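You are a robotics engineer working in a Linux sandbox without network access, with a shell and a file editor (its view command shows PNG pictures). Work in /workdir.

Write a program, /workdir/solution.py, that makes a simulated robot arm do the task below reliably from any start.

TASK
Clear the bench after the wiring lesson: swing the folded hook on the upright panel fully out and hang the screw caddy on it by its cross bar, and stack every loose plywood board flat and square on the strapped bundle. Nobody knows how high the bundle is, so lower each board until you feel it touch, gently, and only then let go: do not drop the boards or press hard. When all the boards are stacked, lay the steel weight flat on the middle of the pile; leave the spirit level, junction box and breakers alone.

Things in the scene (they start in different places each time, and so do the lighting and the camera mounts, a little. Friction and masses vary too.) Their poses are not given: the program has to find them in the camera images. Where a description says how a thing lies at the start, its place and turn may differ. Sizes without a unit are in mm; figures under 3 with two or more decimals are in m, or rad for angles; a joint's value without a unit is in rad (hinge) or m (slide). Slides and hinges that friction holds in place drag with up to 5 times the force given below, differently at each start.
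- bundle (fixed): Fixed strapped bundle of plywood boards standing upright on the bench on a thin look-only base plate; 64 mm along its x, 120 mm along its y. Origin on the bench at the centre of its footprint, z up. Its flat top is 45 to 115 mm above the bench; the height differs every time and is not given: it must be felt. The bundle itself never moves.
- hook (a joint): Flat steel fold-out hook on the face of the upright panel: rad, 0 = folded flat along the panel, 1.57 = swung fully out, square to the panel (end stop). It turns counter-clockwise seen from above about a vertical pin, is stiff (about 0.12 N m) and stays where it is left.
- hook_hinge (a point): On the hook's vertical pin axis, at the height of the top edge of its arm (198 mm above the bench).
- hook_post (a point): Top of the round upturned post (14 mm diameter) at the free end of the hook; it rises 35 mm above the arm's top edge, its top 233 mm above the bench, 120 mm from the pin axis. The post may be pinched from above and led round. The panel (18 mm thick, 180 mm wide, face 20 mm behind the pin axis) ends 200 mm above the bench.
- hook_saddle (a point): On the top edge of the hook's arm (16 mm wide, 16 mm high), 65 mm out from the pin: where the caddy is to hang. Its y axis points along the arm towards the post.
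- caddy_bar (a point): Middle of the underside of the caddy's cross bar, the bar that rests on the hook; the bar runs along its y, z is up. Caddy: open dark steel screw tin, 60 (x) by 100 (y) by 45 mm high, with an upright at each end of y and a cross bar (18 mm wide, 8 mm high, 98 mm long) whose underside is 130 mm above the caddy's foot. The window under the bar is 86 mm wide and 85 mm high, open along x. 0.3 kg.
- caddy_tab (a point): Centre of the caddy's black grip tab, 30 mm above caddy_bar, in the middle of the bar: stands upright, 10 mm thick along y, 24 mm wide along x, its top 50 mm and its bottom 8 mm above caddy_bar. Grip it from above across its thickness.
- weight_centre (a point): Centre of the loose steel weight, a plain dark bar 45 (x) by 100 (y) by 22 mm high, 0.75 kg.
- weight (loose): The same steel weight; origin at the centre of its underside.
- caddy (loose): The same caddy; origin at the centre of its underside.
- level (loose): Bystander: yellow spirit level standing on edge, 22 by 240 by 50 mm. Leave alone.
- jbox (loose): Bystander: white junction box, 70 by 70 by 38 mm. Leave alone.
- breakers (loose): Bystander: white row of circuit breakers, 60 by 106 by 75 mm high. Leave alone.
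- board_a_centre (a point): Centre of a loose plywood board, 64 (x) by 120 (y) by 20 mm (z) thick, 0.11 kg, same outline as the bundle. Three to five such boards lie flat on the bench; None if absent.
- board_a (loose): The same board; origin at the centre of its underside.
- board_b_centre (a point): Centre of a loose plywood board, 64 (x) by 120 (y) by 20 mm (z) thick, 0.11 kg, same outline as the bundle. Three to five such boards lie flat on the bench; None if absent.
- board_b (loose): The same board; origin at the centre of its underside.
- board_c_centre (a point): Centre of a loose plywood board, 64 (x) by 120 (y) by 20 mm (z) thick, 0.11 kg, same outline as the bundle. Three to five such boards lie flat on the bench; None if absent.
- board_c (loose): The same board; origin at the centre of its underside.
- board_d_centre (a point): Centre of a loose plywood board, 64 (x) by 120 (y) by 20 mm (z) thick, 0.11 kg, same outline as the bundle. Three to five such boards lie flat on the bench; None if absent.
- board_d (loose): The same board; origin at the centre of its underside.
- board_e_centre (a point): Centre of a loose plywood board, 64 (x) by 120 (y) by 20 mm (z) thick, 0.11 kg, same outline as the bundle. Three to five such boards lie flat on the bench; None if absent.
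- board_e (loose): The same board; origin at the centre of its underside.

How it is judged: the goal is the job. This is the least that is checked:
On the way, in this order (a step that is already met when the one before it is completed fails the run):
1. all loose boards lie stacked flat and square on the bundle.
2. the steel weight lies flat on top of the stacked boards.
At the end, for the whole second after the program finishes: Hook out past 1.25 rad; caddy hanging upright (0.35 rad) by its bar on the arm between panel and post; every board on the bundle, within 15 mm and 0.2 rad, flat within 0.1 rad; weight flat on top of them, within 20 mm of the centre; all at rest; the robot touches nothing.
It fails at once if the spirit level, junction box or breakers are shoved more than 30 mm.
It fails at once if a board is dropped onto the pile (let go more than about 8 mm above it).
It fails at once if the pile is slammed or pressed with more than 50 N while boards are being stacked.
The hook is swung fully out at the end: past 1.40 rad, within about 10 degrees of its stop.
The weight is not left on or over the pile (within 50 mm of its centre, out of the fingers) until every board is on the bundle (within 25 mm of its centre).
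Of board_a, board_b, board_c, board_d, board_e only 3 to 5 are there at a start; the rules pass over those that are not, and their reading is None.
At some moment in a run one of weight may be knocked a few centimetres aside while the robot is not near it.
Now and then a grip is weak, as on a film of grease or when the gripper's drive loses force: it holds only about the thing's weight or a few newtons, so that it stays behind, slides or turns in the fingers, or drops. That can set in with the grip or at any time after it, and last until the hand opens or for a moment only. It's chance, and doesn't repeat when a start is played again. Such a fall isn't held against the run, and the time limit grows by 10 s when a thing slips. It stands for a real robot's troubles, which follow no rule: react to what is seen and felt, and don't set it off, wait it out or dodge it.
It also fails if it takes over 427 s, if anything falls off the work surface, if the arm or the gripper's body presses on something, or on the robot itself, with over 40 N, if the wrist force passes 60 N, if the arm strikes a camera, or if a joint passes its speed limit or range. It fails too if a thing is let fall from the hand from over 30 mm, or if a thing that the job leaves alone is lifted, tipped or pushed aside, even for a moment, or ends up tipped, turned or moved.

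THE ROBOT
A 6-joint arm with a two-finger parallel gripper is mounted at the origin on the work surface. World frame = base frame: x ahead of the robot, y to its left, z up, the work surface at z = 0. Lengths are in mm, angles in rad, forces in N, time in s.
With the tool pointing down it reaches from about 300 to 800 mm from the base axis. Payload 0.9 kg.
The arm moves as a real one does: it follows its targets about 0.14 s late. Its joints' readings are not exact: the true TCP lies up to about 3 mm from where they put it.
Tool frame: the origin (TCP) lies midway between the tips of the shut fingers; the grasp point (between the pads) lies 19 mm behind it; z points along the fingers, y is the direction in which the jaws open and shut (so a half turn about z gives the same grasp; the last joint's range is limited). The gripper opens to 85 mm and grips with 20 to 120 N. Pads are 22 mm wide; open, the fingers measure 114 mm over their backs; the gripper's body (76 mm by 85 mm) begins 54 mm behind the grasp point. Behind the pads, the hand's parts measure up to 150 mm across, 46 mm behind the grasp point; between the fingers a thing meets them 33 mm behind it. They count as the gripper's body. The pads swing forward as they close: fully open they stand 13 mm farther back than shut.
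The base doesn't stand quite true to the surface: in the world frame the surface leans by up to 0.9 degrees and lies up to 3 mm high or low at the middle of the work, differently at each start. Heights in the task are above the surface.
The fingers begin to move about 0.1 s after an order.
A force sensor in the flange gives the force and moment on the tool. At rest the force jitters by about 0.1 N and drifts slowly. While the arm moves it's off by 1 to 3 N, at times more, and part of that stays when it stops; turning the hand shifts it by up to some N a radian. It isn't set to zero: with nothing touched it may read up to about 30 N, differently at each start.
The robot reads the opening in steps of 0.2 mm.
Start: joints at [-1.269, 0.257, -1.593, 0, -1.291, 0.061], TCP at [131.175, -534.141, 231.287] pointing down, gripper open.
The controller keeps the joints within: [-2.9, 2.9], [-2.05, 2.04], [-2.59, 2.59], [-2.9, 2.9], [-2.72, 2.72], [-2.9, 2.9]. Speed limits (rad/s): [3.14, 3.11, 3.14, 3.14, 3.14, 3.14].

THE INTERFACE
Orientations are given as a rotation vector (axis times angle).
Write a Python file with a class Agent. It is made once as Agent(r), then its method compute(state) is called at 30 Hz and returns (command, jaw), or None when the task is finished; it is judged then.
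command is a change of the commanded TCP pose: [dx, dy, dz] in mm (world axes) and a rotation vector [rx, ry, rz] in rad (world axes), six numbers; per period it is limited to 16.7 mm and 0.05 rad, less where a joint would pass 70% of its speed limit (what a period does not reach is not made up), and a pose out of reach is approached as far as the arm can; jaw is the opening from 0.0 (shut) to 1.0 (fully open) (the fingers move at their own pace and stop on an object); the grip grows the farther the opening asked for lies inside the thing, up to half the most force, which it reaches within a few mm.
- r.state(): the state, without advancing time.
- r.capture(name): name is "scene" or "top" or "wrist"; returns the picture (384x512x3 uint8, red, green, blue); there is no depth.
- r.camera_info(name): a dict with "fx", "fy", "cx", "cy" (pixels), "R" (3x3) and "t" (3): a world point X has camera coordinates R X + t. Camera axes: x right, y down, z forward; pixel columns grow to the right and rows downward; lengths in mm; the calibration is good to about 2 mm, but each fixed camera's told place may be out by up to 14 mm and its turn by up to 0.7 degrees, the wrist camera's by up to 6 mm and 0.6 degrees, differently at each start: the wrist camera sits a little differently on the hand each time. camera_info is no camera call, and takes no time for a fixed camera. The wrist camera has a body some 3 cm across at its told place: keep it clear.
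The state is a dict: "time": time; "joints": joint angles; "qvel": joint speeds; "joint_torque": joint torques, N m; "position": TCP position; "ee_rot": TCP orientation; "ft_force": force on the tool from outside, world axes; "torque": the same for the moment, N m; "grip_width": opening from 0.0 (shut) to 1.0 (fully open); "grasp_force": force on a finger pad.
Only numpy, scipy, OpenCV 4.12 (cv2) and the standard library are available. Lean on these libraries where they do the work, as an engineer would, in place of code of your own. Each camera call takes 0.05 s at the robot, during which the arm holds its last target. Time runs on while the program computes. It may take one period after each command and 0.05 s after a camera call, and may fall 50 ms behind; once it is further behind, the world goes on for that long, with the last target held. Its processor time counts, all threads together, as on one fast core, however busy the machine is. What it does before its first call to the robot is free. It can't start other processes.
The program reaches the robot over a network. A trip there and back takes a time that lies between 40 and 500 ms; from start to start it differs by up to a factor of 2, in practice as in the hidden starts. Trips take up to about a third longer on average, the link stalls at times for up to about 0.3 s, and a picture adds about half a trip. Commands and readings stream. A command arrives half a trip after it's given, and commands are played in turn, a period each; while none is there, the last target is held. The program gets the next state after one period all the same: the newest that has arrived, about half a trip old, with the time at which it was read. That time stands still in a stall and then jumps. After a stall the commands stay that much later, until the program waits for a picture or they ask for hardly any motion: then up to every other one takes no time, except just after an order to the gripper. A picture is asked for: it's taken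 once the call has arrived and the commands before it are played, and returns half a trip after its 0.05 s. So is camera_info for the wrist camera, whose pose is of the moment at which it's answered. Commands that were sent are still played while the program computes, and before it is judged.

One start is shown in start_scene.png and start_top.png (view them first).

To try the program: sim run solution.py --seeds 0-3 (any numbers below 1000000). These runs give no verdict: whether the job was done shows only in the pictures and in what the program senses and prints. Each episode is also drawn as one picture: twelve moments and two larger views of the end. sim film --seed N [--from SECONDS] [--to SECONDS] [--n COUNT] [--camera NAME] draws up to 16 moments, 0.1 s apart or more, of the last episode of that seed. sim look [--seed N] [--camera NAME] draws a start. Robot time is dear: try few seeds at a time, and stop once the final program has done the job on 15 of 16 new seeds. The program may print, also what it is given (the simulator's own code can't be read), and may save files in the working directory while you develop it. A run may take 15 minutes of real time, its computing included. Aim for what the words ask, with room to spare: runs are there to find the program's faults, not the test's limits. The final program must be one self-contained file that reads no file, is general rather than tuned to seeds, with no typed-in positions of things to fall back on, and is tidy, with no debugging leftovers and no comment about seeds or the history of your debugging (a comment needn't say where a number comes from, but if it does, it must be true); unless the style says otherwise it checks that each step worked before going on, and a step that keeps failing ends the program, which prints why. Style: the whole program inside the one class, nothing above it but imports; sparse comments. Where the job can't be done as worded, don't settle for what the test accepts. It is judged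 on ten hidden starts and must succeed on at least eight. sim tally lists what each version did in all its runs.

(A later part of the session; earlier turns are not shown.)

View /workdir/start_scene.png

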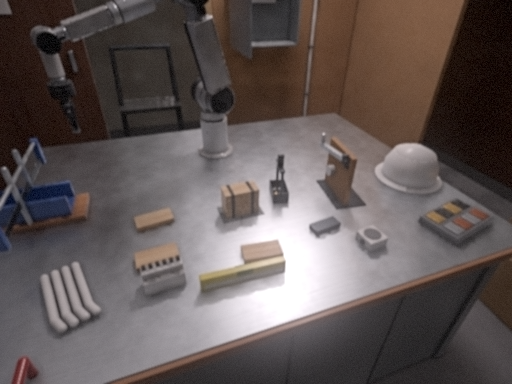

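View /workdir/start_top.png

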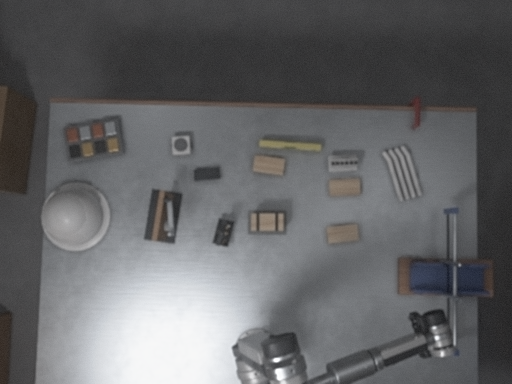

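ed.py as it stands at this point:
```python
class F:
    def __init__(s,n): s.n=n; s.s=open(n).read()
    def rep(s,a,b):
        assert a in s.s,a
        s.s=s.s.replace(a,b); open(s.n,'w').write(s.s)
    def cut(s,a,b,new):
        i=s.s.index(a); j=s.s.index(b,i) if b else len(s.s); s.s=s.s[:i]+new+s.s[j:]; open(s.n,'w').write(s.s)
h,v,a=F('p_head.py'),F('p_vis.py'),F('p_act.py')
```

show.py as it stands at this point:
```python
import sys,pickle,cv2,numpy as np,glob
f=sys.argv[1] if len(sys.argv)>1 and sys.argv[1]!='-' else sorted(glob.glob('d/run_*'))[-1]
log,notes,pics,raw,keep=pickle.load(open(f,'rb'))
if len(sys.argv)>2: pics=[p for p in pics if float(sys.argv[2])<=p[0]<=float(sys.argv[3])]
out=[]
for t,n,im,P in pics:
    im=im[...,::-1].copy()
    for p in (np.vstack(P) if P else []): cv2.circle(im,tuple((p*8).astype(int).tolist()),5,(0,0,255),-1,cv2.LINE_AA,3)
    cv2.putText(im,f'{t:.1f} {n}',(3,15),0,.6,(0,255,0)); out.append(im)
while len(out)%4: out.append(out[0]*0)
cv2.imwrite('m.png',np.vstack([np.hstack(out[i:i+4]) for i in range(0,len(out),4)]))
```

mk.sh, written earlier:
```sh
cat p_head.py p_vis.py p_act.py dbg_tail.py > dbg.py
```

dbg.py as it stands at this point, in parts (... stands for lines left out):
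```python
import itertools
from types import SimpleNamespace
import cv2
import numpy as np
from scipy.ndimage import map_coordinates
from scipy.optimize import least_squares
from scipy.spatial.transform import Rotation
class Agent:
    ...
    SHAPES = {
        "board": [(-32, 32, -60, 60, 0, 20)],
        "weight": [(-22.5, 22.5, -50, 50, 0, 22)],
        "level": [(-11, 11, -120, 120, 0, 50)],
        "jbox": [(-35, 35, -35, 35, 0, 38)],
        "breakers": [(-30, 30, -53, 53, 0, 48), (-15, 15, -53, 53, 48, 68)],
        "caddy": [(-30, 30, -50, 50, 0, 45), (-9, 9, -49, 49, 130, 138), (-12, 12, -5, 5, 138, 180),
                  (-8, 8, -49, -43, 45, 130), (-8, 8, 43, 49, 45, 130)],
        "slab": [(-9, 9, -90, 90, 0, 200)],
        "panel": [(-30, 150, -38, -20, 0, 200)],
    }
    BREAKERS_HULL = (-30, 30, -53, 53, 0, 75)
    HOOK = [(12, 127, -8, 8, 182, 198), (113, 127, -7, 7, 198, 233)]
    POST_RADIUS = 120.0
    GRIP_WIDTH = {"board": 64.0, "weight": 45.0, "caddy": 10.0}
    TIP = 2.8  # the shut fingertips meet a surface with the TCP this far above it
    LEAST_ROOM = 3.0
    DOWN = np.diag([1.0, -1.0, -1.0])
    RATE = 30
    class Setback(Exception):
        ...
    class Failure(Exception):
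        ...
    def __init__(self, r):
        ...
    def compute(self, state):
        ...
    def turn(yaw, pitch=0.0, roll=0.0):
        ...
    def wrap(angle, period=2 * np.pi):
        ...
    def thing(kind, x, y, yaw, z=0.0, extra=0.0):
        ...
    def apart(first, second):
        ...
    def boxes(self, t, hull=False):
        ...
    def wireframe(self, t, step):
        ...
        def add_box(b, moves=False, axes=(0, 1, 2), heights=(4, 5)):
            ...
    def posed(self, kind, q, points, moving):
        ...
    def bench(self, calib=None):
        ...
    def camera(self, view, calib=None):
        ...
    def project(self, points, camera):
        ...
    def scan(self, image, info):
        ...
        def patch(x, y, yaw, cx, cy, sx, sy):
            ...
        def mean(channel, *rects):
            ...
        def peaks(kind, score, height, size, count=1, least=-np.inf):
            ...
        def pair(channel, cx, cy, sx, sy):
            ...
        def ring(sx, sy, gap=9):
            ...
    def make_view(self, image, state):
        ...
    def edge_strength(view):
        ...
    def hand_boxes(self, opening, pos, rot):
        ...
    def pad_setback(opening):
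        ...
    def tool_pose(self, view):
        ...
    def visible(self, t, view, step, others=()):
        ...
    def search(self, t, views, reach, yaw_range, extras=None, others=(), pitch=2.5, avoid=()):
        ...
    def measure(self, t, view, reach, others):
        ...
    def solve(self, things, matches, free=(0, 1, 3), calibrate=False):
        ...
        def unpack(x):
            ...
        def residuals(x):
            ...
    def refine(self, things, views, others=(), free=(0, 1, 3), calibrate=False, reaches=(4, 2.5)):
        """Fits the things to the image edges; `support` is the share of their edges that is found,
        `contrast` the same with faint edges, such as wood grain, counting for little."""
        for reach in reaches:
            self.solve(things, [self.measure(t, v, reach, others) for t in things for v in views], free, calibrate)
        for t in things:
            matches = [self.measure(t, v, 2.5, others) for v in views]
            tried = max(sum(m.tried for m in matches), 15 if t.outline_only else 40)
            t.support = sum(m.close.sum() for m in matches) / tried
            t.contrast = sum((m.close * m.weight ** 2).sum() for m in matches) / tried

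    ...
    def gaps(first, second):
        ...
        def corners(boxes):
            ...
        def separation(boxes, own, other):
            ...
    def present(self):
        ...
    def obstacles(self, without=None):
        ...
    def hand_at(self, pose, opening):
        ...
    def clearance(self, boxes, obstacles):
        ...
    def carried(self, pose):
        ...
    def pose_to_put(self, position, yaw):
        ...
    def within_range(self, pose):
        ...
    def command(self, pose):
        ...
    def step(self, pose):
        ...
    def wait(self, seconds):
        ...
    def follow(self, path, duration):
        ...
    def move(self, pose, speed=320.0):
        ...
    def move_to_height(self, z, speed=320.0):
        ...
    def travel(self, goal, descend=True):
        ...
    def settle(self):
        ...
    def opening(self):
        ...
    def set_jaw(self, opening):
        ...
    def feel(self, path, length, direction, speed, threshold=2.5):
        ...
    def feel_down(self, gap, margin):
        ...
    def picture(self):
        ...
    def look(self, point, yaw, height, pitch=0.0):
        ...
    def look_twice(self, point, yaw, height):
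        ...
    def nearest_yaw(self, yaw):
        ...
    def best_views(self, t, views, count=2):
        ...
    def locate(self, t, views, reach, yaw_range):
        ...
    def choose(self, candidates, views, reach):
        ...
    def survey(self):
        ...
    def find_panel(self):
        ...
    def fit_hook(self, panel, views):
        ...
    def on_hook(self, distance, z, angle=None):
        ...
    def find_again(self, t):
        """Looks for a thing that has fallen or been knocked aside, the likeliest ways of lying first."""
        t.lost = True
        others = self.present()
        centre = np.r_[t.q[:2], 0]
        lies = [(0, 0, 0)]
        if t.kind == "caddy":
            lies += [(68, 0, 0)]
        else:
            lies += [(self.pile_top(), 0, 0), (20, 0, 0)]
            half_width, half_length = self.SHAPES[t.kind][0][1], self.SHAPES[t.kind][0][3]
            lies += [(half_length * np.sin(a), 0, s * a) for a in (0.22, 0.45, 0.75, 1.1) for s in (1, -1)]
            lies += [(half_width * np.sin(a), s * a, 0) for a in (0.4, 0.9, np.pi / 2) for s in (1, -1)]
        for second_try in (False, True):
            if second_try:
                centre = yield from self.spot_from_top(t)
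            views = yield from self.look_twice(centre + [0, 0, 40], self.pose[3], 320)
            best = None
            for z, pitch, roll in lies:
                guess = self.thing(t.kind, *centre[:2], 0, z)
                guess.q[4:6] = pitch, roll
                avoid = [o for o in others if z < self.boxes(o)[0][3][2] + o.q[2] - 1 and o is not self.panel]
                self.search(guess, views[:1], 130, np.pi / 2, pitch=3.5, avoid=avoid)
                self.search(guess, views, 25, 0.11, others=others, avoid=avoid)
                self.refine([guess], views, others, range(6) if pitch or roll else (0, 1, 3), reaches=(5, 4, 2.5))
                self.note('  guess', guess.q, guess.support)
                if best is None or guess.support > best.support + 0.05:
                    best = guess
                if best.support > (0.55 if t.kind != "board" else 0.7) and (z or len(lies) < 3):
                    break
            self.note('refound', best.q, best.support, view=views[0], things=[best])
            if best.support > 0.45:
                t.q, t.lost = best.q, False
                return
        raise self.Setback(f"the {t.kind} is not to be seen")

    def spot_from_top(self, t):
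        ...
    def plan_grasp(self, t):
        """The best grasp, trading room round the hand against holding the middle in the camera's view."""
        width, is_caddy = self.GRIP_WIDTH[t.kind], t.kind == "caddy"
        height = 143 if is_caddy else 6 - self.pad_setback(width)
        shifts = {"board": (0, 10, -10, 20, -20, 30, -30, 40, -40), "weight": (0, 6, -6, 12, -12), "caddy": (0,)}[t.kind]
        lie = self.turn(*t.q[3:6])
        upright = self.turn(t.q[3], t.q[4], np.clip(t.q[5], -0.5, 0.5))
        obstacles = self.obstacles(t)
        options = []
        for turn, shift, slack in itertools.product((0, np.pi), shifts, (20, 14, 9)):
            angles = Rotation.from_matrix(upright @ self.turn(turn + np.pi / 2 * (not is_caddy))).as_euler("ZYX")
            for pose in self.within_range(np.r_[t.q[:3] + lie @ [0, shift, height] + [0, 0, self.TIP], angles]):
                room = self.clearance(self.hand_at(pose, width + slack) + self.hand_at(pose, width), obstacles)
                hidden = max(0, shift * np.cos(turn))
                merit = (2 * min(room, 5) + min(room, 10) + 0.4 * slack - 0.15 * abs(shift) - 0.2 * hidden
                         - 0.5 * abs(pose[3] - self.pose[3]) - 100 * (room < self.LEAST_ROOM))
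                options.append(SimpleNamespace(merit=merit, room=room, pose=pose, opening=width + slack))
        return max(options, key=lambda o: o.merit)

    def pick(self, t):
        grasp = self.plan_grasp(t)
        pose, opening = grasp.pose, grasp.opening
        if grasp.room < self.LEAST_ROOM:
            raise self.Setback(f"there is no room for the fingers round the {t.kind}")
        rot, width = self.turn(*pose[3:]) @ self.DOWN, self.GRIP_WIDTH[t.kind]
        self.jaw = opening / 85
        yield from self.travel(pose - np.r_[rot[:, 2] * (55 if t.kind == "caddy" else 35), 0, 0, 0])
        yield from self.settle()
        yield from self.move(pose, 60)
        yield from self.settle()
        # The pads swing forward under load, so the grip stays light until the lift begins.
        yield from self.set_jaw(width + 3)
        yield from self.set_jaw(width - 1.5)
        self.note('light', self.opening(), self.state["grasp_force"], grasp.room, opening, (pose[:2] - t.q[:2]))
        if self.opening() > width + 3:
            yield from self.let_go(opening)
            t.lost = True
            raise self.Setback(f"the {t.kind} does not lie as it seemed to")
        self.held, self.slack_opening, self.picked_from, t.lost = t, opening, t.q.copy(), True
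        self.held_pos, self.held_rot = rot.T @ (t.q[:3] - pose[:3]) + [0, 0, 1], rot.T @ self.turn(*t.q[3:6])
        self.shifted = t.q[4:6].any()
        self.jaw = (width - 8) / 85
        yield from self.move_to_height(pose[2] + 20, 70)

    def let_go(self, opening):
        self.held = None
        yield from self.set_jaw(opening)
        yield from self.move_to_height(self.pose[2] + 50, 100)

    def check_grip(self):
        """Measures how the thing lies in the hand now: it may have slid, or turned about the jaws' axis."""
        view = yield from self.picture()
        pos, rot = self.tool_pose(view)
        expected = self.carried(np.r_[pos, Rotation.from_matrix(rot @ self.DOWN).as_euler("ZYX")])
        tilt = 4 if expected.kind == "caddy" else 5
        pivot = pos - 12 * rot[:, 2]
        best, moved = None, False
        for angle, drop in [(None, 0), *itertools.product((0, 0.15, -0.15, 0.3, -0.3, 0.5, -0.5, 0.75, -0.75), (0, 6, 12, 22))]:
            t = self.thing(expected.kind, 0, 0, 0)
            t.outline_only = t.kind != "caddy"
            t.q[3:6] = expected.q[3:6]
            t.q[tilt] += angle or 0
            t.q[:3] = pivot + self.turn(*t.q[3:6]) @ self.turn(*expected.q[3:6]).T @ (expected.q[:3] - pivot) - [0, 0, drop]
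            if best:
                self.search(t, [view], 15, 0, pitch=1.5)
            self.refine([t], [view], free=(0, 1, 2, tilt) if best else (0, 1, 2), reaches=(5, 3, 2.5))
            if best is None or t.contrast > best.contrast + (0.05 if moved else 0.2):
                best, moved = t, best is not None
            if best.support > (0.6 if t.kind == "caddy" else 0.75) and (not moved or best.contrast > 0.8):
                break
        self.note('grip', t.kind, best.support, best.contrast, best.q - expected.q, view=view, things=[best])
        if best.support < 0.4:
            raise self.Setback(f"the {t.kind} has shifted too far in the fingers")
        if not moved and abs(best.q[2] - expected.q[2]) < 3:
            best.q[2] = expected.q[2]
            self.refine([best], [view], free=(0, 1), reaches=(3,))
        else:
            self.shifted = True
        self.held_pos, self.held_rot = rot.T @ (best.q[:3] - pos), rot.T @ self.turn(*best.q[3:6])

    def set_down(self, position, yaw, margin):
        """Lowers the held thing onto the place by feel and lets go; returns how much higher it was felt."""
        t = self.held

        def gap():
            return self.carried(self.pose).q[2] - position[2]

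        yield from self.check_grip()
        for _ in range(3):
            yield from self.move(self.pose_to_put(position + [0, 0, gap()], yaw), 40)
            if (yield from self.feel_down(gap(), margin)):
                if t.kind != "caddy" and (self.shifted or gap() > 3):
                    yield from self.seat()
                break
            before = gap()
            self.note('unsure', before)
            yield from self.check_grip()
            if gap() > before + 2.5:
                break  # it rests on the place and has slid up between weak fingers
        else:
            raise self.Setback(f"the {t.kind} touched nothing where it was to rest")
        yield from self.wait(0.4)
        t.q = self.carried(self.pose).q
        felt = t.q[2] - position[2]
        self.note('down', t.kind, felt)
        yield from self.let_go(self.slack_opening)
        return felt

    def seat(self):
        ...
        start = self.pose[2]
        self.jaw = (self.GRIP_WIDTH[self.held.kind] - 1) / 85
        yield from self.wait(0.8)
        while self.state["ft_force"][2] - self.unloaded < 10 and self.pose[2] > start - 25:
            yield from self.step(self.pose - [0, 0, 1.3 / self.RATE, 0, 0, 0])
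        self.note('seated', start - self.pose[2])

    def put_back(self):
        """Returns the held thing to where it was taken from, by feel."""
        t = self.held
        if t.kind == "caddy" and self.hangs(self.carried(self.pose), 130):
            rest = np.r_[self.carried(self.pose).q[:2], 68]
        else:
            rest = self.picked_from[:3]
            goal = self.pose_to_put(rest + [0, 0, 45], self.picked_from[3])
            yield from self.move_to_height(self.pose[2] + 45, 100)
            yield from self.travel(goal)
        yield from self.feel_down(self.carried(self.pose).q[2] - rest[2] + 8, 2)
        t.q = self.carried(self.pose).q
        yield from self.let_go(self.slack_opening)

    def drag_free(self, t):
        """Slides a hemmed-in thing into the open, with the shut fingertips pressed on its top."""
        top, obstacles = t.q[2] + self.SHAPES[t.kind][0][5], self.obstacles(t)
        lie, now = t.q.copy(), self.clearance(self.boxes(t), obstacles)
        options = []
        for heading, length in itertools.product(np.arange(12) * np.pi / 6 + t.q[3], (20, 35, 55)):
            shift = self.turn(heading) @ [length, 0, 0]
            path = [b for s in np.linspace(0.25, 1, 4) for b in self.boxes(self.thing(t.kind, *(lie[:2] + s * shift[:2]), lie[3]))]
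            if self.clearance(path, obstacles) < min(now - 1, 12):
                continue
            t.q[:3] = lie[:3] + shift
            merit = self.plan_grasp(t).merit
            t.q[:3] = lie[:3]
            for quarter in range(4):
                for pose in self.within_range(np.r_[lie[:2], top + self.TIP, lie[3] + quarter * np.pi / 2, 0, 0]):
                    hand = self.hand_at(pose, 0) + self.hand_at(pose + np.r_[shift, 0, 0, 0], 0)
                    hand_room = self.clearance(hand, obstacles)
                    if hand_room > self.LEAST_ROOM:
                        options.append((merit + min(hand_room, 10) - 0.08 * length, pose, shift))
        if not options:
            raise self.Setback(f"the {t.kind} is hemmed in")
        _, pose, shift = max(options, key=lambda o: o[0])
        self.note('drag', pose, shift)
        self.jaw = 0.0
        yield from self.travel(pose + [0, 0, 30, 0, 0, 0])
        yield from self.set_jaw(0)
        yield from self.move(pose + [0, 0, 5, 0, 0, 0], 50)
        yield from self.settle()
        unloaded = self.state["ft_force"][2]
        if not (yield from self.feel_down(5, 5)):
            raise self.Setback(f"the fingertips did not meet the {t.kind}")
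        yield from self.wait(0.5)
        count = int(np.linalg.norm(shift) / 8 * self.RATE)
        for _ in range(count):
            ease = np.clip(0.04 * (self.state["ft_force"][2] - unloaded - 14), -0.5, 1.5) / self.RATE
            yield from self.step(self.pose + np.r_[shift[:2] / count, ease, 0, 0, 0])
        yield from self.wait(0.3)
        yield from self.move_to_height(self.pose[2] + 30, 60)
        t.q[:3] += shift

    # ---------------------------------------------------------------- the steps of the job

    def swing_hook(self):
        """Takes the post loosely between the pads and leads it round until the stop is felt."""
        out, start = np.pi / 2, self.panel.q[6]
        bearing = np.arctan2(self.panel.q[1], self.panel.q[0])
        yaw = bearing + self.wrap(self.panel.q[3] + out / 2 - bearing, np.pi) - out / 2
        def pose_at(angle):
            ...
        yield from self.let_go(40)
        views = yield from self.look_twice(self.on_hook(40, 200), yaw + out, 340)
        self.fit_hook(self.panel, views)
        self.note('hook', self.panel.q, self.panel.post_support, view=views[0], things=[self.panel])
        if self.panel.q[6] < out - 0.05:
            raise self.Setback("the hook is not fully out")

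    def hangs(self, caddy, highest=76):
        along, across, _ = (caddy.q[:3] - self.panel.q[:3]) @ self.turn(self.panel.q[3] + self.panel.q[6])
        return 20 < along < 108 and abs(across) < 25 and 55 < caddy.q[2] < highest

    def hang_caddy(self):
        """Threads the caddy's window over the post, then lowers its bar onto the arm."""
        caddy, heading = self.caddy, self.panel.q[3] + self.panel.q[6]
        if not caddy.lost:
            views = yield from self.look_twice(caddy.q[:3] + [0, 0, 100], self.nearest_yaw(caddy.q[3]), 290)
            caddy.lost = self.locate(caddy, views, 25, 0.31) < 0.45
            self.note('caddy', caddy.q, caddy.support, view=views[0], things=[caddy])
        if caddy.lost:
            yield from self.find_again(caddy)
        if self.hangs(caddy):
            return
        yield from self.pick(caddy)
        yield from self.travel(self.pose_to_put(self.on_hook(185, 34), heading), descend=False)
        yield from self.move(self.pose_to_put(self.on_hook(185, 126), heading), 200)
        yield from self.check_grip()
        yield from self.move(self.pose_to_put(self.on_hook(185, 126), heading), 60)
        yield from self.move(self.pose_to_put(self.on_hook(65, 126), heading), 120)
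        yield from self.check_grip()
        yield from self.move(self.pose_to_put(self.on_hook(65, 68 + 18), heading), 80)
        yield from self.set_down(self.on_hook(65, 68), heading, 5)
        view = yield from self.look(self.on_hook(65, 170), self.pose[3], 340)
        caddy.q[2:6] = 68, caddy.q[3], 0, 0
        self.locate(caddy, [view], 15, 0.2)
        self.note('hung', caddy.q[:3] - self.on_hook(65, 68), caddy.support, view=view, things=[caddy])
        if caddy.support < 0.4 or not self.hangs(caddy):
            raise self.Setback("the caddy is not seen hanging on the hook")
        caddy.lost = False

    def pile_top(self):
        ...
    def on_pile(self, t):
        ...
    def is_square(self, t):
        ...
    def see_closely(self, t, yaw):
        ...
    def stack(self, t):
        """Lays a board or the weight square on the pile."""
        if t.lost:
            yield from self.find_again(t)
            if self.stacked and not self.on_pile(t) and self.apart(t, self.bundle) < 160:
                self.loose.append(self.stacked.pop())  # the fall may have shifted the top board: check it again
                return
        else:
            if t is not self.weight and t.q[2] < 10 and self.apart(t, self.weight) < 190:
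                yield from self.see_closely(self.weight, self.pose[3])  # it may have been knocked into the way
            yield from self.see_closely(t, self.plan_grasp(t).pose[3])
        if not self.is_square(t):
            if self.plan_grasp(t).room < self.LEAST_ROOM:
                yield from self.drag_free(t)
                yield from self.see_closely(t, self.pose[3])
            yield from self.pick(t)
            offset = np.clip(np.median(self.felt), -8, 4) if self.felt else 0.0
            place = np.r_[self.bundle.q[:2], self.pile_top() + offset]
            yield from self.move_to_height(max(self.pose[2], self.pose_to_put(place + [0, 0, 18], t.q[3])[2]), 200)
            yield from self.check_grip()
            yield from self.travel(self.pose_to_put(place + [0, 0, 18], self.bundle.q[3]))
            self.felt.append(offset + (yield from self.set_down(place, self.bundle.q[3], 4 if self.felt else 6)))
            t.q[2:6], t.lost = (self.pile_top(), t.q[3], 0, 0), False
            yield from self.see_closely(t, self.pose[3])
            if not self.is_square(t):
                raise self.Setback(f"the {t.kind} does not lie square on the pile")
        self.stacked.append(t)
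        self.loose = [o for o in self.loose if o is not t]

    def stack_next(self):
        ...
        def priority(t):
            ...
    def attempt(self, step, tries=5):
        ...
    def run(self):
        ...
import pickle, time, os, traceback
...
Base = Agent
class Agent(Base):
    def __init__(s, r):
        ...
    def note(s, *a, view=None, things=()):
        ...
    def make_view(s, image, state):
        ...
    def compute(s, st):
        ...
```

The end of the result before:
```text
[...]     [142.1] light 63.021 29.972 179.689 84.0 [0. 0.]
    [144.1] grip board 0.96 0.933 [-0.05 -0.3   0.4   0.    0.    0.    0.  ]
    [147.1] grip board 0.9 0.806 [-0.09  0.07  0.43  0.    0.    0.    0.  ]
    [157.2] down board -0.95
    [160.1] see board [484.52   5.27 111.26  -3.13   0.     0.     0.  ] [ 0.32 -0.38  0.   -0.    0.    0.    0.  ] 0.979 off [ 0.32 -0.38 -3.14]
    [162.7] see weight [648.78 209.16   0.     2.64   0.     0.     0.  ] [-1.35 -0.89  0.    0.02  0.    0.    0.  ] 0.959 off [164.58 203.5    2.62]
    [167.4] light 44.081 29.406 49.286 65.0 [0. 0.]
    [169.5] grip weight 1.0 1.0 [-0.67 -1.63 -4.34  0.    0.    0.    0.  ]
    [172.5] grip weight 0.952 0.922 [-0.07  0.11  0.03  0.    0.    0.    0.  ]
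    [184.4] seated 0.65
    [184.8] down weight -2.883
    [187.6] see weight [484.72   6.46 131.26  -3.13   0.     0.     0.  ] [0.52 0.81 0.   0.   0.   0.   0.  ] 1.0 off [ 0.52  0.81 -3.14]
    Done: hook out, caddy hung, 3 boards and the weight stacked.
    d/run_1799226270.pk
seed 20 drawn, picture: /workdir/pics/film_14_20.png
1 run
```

```bash
cd /workdir; sim film --seed 52 --from 63.5 --to 71.2 --n 16 --camera wrist; sim film --seed 52 --from 63.5 --to 71.2 --n 16 --camera scene; ls -t pics | head -3
```

```text
picture: /workdir/pics/part_0_52.png
picture: /workdir/pics/part_1_52.png
part_1_52.png
part_0_52.png
film_14_20.png
```

View /workdir/pics/part_0_52.png

View /workdir/pics/part_1_52.png

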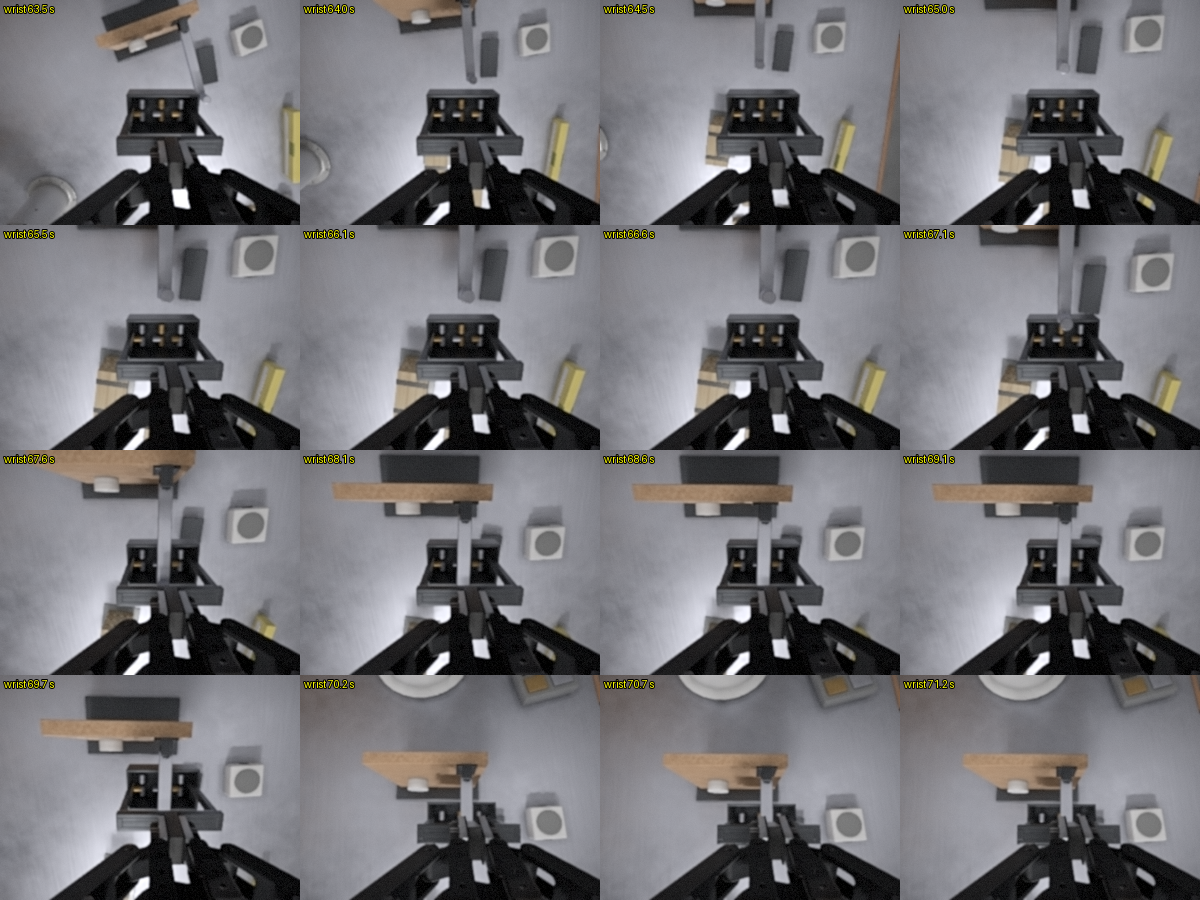

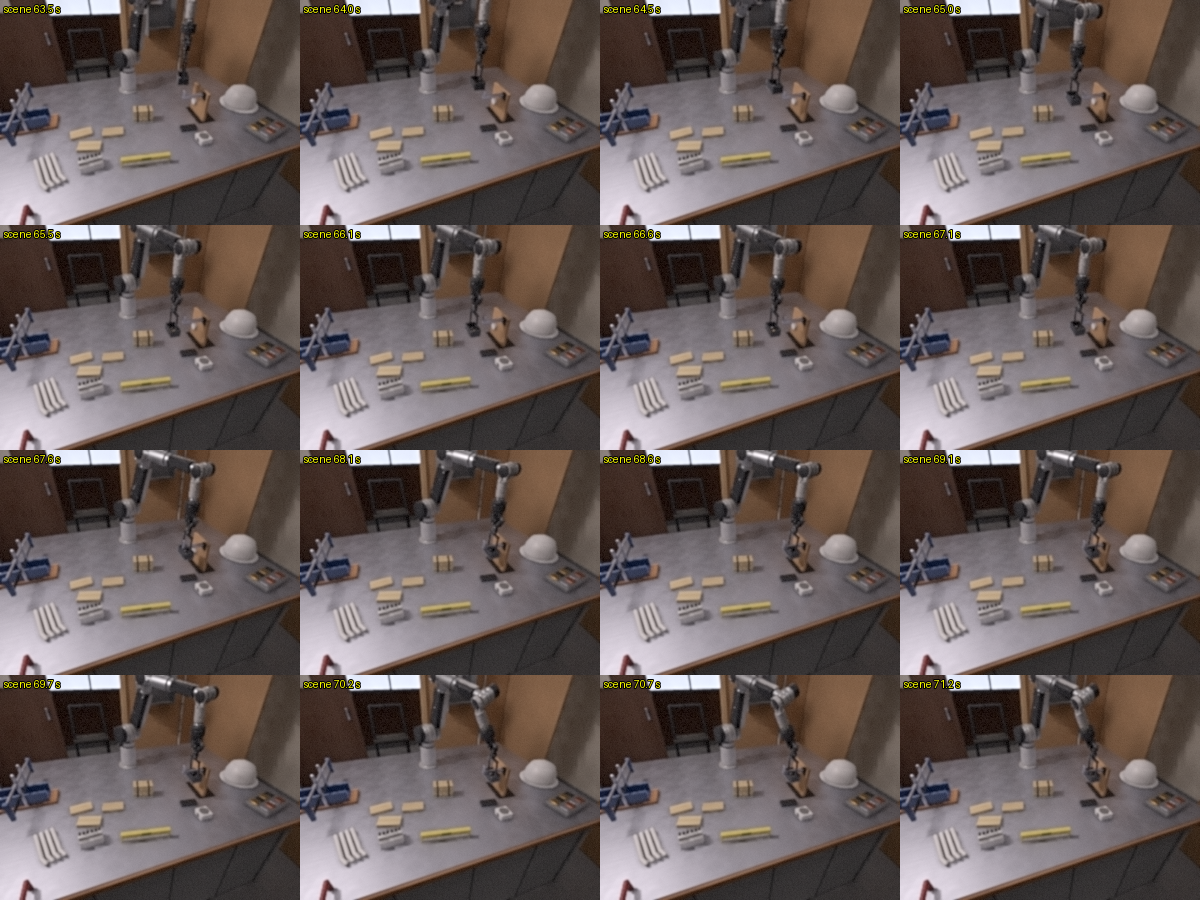

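```bash
cd /workdir; python3 - <<'E'
from ed import *
v.cut("            tried = max(sum(m.tried",None,'''            t.support = sum(m.close.sum() for m in matches) / max(sum(m.tried for m in matches), 15 if t.outline_only else 40)
            t.evidence = sum((m.close * m.weight ** 2).sum() for m in matches)
''')
v.rep("`contrast` the same with faint edges, such as wood grain, counting for little.","`evidence` their number, with faint ones such as wood grain counting for little.")
a.cut("    def check_grip(self):","    def set_down(",'''    def check_grip(self):
        """Measures how the thing lies in the hand now. A board or the weight may have turned about the
        jaws' axis; the caddy hangs below that axis and only slides."""
        view = yield from self.picture()
        pos, rot = self.tool_pose(view)
        expected = self.carried(np.r_[pos, Rotation.from_matrix(rot @ self.DOWN).as_euler("ZYX")])
        is_caddy, pivot = expected.kind == "caddy", pos - 12 * rot[:, 2]

        def fit(angle, drop, free, reach=0):
            t = self.thing(expected.kind, 0, 0, 0)
            t.outline_only = not is_caddy
            t.q[3:6] = expected.q[3:6] + [0, 0, angle]
            swing = self.turn(*t.q[3:6]) @ self.turn(*expected.q[3:6]).T
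            t.q[:3] = pivot + swing @ (expected.q[:3] - pivot) - [0, 0, drop]
            if reach:
                self.search(t, [view], reach, 0, others=self.present(), pitch=1.5)
            self.refine([t], [view], self.present(), free, reaches=(5, 3, 2.5))
            return t

        best = unturned = fit(0, 0, (0, 1, 2))
        if best.support < 0.62:
            slid = [fit(0, drop, (0, 1, 2), 9) for drop in (0, 7, 14, 22)]
            turned = [] if is_caddy else [fit(sign * angle, drop, (0, 1, 2, 5), 15) for sign in (1, -1)
                                          for angle in (0.15, 0.3, 0.5, 0.75) for drop in (0, 8)]
            for group in (slid, turned):
                for t in group:
                    between_pads = abs((t.q[:3] - expected.q[:3]) @ rot[:, 1]) < 3
                    lead = 1.0 if any(best is g for g in group) else 1.4
                    if between_pads and t.support > 0.65 and t.evidence > lead * best.evidence:
                        best = t
        self.note('grip', best.kind, best.support, best.evidence, unturned.support, best.q - expected.q, view=view, things=[best])
        if best.support < 0.35:
            raise self.Setback(f"the {best.kind} has shifted too far in the fingers")
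        if best is unturned and abs(best.q[2] - expected.q[2]) < 3:
            best = fit(0, 0, (0, 1))
        else:
            self.shifted = True
        self.held_pos, self.held_rot = rot.T @ (best.q[:3] - pos), rot.T @ self.turn(*best.q[3:6])

''')
a.cut("    def put_back(self):","    def drag_free",'''    def put_back(self):
        """Returns the held thing to where it was taken from, by feel: how low it hangs is not known."""
        t = self.held
        if t.kind == "caddy" and self.hangs(self.carried(self.pose), 135):
            rest = 68
        else:
            rest, droop = self.picked_from[2], {"board": 100, "weight": 65, "caddy": 40}[t.kind]
            yield from self.move_to_height(self.pose[2] + droop, 100)
            yield from self.travel(np.r_[self.picked_pose[:2], self.pose[2], self.picked_pose[3:]])
            yield from self.move(self.picked_pose + [0, 0, droop, 0, 0, 0], 150)
        yield from self.feel_down(self.carried(self.pose).q[2] - rest + 4, 4)
        t.q = self.carried(self.pose).q
        yield from self.let_go(self.slack_opening)

''')
a.rep("self.held, self.slack_opening, self.picked_from, t.lost = t, opening, t.q.copy(), True","self.held, t.lost = t, True\n        self.slack_opening, self.picked_from, self.picked_pose = opening, t.q.copy(), pose")
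a.rep("(0, 10, -10, 20, -20, 30, -30, 40, -40)","(0, 10, -10, 20, -20, 30, -30)")
a.rep("0.4 * slack - 0.15 * abs(shift)","0.4 * slack - 0.3 * abs(shift)")
a.rep("""    def hangs(self, caddy, highest=76):
        along, across, _ = (caddy.q[:3] - self.panel.q[:3]) @ self.turn(self.panel.q[3] + self.panel.q[6])
""","""    def from_pin(self, t):
        \"\"\"How far the thing lies from the pin, along the hook's arm and across it.\"\"\"
        return ((t.q[:3] - self.panel.q[:3]) @ self.turn(self.panel.q[3] + self.panel.q[6]))[:2]

    def hangs(self, caddy, highest=76):
        along, across = self.from_pin(caddy)
""")
a.rep("""        yield from self.pick(caddy)
""","""        along, across = self.from_pin(caddy)
        yield from self.pick(caddy)
        if along < 175:  # beside the arm: come out past the post first
            outward = self.turn(heading) @ [185 - along, 0, 14]
            yield from self.travel(self.pose + np.r_[outward, 0, 0, 0], descend=False)
""")
a.rep("        along, across = self.from_pin(caddy)\n        yield from self.pick","        along = self.from_pin(caddy)[0]\n        yield from self.pick")
a.rep("    # ---------------------------------------------------------------- the steps",'''    def topple(self, t):
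        """Pushes over a thing that has landed on its edge or end, from the side with more room."""
        normal = self.turn(*t.q[3:6])[:, 2] * [1, 1, 0]
        normal /= np.linalg.norm(normal)
        middle = t.q[:3] + 10 * self.turn(*t.q[3:6])[:, 2]
        height, obstacles, options = 2 * middle[2], self.obstacles(t), []
        for direction, half_turn in itertools.product((normal, -normal), (0, np.pi)):
            yaw = np.arctan2(direction[1], direction[0]) + np.pi / 2 + half_turn
            for pose in self.within_range(np.r_[(middle - 42 * direction)[:2], height - 14 + self.TIP, yaw, 0, 0]):
                push = np.r_[direction * (22 + 0.6 * height), 0, 0, 0]
                fallen = self.thing(t.kind, *(middle + (10 + height / 2) * direction)[:2], t.q[3])
                swept = self.hand_at(pose, 0) + self.hand_at(pose + push, 0)
                if self.clearance(swept, obstacles) > self.LEAST_ROOM:
                    options.append((self.clearance(self.boxes(fallen), obstacles), pose, push))
        if not options:
            raise self.Setback(f"the {t.kind} stands on edge where it cannot be pushed over")
        _, pose, push = max(options, key=lambda o: o[0])
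        self.jaw = 0.0
        yield from self.travel(pose + [0, 0, 35, 0, 0, 0])
        yield from self.set_jaw(0)
        yield from self.move(pose, 50)
        length = np.linalg.norm(push)
        yield from self.feel(lambda s: pose + push * s / length, length, push[:3] / length, lambda s: 8.0, 8.0)
        yield from self.move_to_height(self.pose[2] + 60, 100)
        t.lost = True

    # ---------------------------------------------------------------- the steps''')
a.rep("""        if not self.is_square(t):
            if self.plan""","""        if self.turn(*t.q[3:6])[2, 2] < 0.3:
            yield from self.topple(t)
            yield from self.find_again(t)
        if not self.is_square(t):
            if self.plan""")
a.rep("for a in (0.22, 0.45, 0.75, 1.1) for s in (1, -1)]","for a in (0.22, 0.45, 0.75, 1.1) for s in (1, -1)]\n            lies += [(half_length, 0, np.pi / 2)]")
a.rep("for a in (0.4, 0.9, np.pi / 2) for s in (1, -1)]","for a in (0.4, 0.9) for s in (1, -1)]\n            lies += [(half_width, np.pi / 2, 0)]")
a.rep("        pose, opening = grasp.pose, grasp.opening\n","        pose, opening = grasp.pose, grasp.opening\n        if abs(t.q[4]) > 0.55:\n            raise self.Setback(f\"the {t.kind} leans too steeply to be gripped\")\n")
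E
sh mk.sh
# recovery test: lay things down (gently) in awkward ways, then let the normal program sort it out
cat > test_tail.py <<'E'

Dbg = Agent
class Agent(Dbg):
    def mess(s, t, pos, yaw, tilt=None):
        yield from s.see_closely(t, s.plan_grasp(t).pose[3]); yield from s.pick(t)
        yield from s.travel(s.pose_to_put(np.array(pos) + [0, 0, 14], yaw))
        yield from s.feel_down(14, 4); t.q = s.carried(s.pose).q
        yield from s.let_go(84); t.lost = True; s.note('MESS', t.q)
    def run(s):
        yield from s.attempt(s.survey, 2)
        b = sorted(s.loose, key=lambda t: t.q[1])
        B = s.bundle.q
        yield from s.mess(b[0], [*(B[:3] + [12, 15, 0])[:2], B[6]], B[3] + .5)
        yield from s.attempt(s.stack_next)
        o = b[2].q
        yield from s.mess(b[1], [*(o[:3] + s.turn(o[3]) @ [-45, 0, 0])[:2], 20], o[3] + 1.57)
        yield from s.attempt(s.stack_next)
        while len(s.loose) > 1: yield from s.attempt(s.stack_next)
        t = s.loose[0]
        yield from s.mess(t, [400, -300, 0], 1.0); t.q[:2] = 620, -100
        while s.loose: yield from s.attempt(s.stack_next)
        yield from s.mess(s.weight, [*(B[:2] + [8, -12]), s.pile_top()], B[3] + .2)
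        yield from s.attempt(s.stack_next)
        print('test done', len(s.stacked))
E
cat dbg.py test_tail.py > test.py; sim run test.py --seeds 9 | cut -c1-200; python3 show.py
```

```text
seed 9: ran (53.24 s, 5.95 s of it while the program computed)
  peaks (forces smoothed over 0.04 s; joint_speed as a share of its limit): {'wrist_N': 11.06, 'joint_speed': 0.58}
  printed:
    [30.3] see board [ 586.07 -370.26    0.      0.19    0.      0.      0.  ] [-0.17 -0.21  0.    0.    0.    0.    0.  ] 0.989 off [  80.06 -352.71    0.05]
    [34.8] light 63.021 29.69 48.911 84.0 [0. 0.]
    [47.7] MESS [518.01  -2.55  93.86   0.64   0.     0.     0.  ]
    /test.py", line 1123, in compute
        try: out = super().compute(st)
                   ~~~~~~~~~~~~~~~^^^^
      File "/workdir/test.py", line 60, in compute
        return next(self.program), self.jaw
               ~~~~^^^^^^^^^^^^^^
      File "/workdir/test.py", line 1144, in run
        yield from s.attempt(s.stack_next)
      File "/workdir/test.py", line 1090, in attempt
        yield from step()
      File "/workdir/test.py", line 1083, in stack_next
        yield from self.stack(max(self.loose, key=priority) if self.loose else self.weight)
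      File "/workdir/test.py", line 1047, in stack
        yield from self.find_again(t)
      File "/workdir/test.py", line 719, in find_again
        avoid = [o for o in others if z < self.boxes(o)[0][3][2] + o.q[2] - 1 and o is not self.panel]
                                                                                           ^^^^^^^^^^
    AttributeError: 'Agent' object has no attribute 'panel'
    
    d/run_1799226402.pk
seed 9 drawn, picture: /workdir/pics/film_15_9.png
1 run
```

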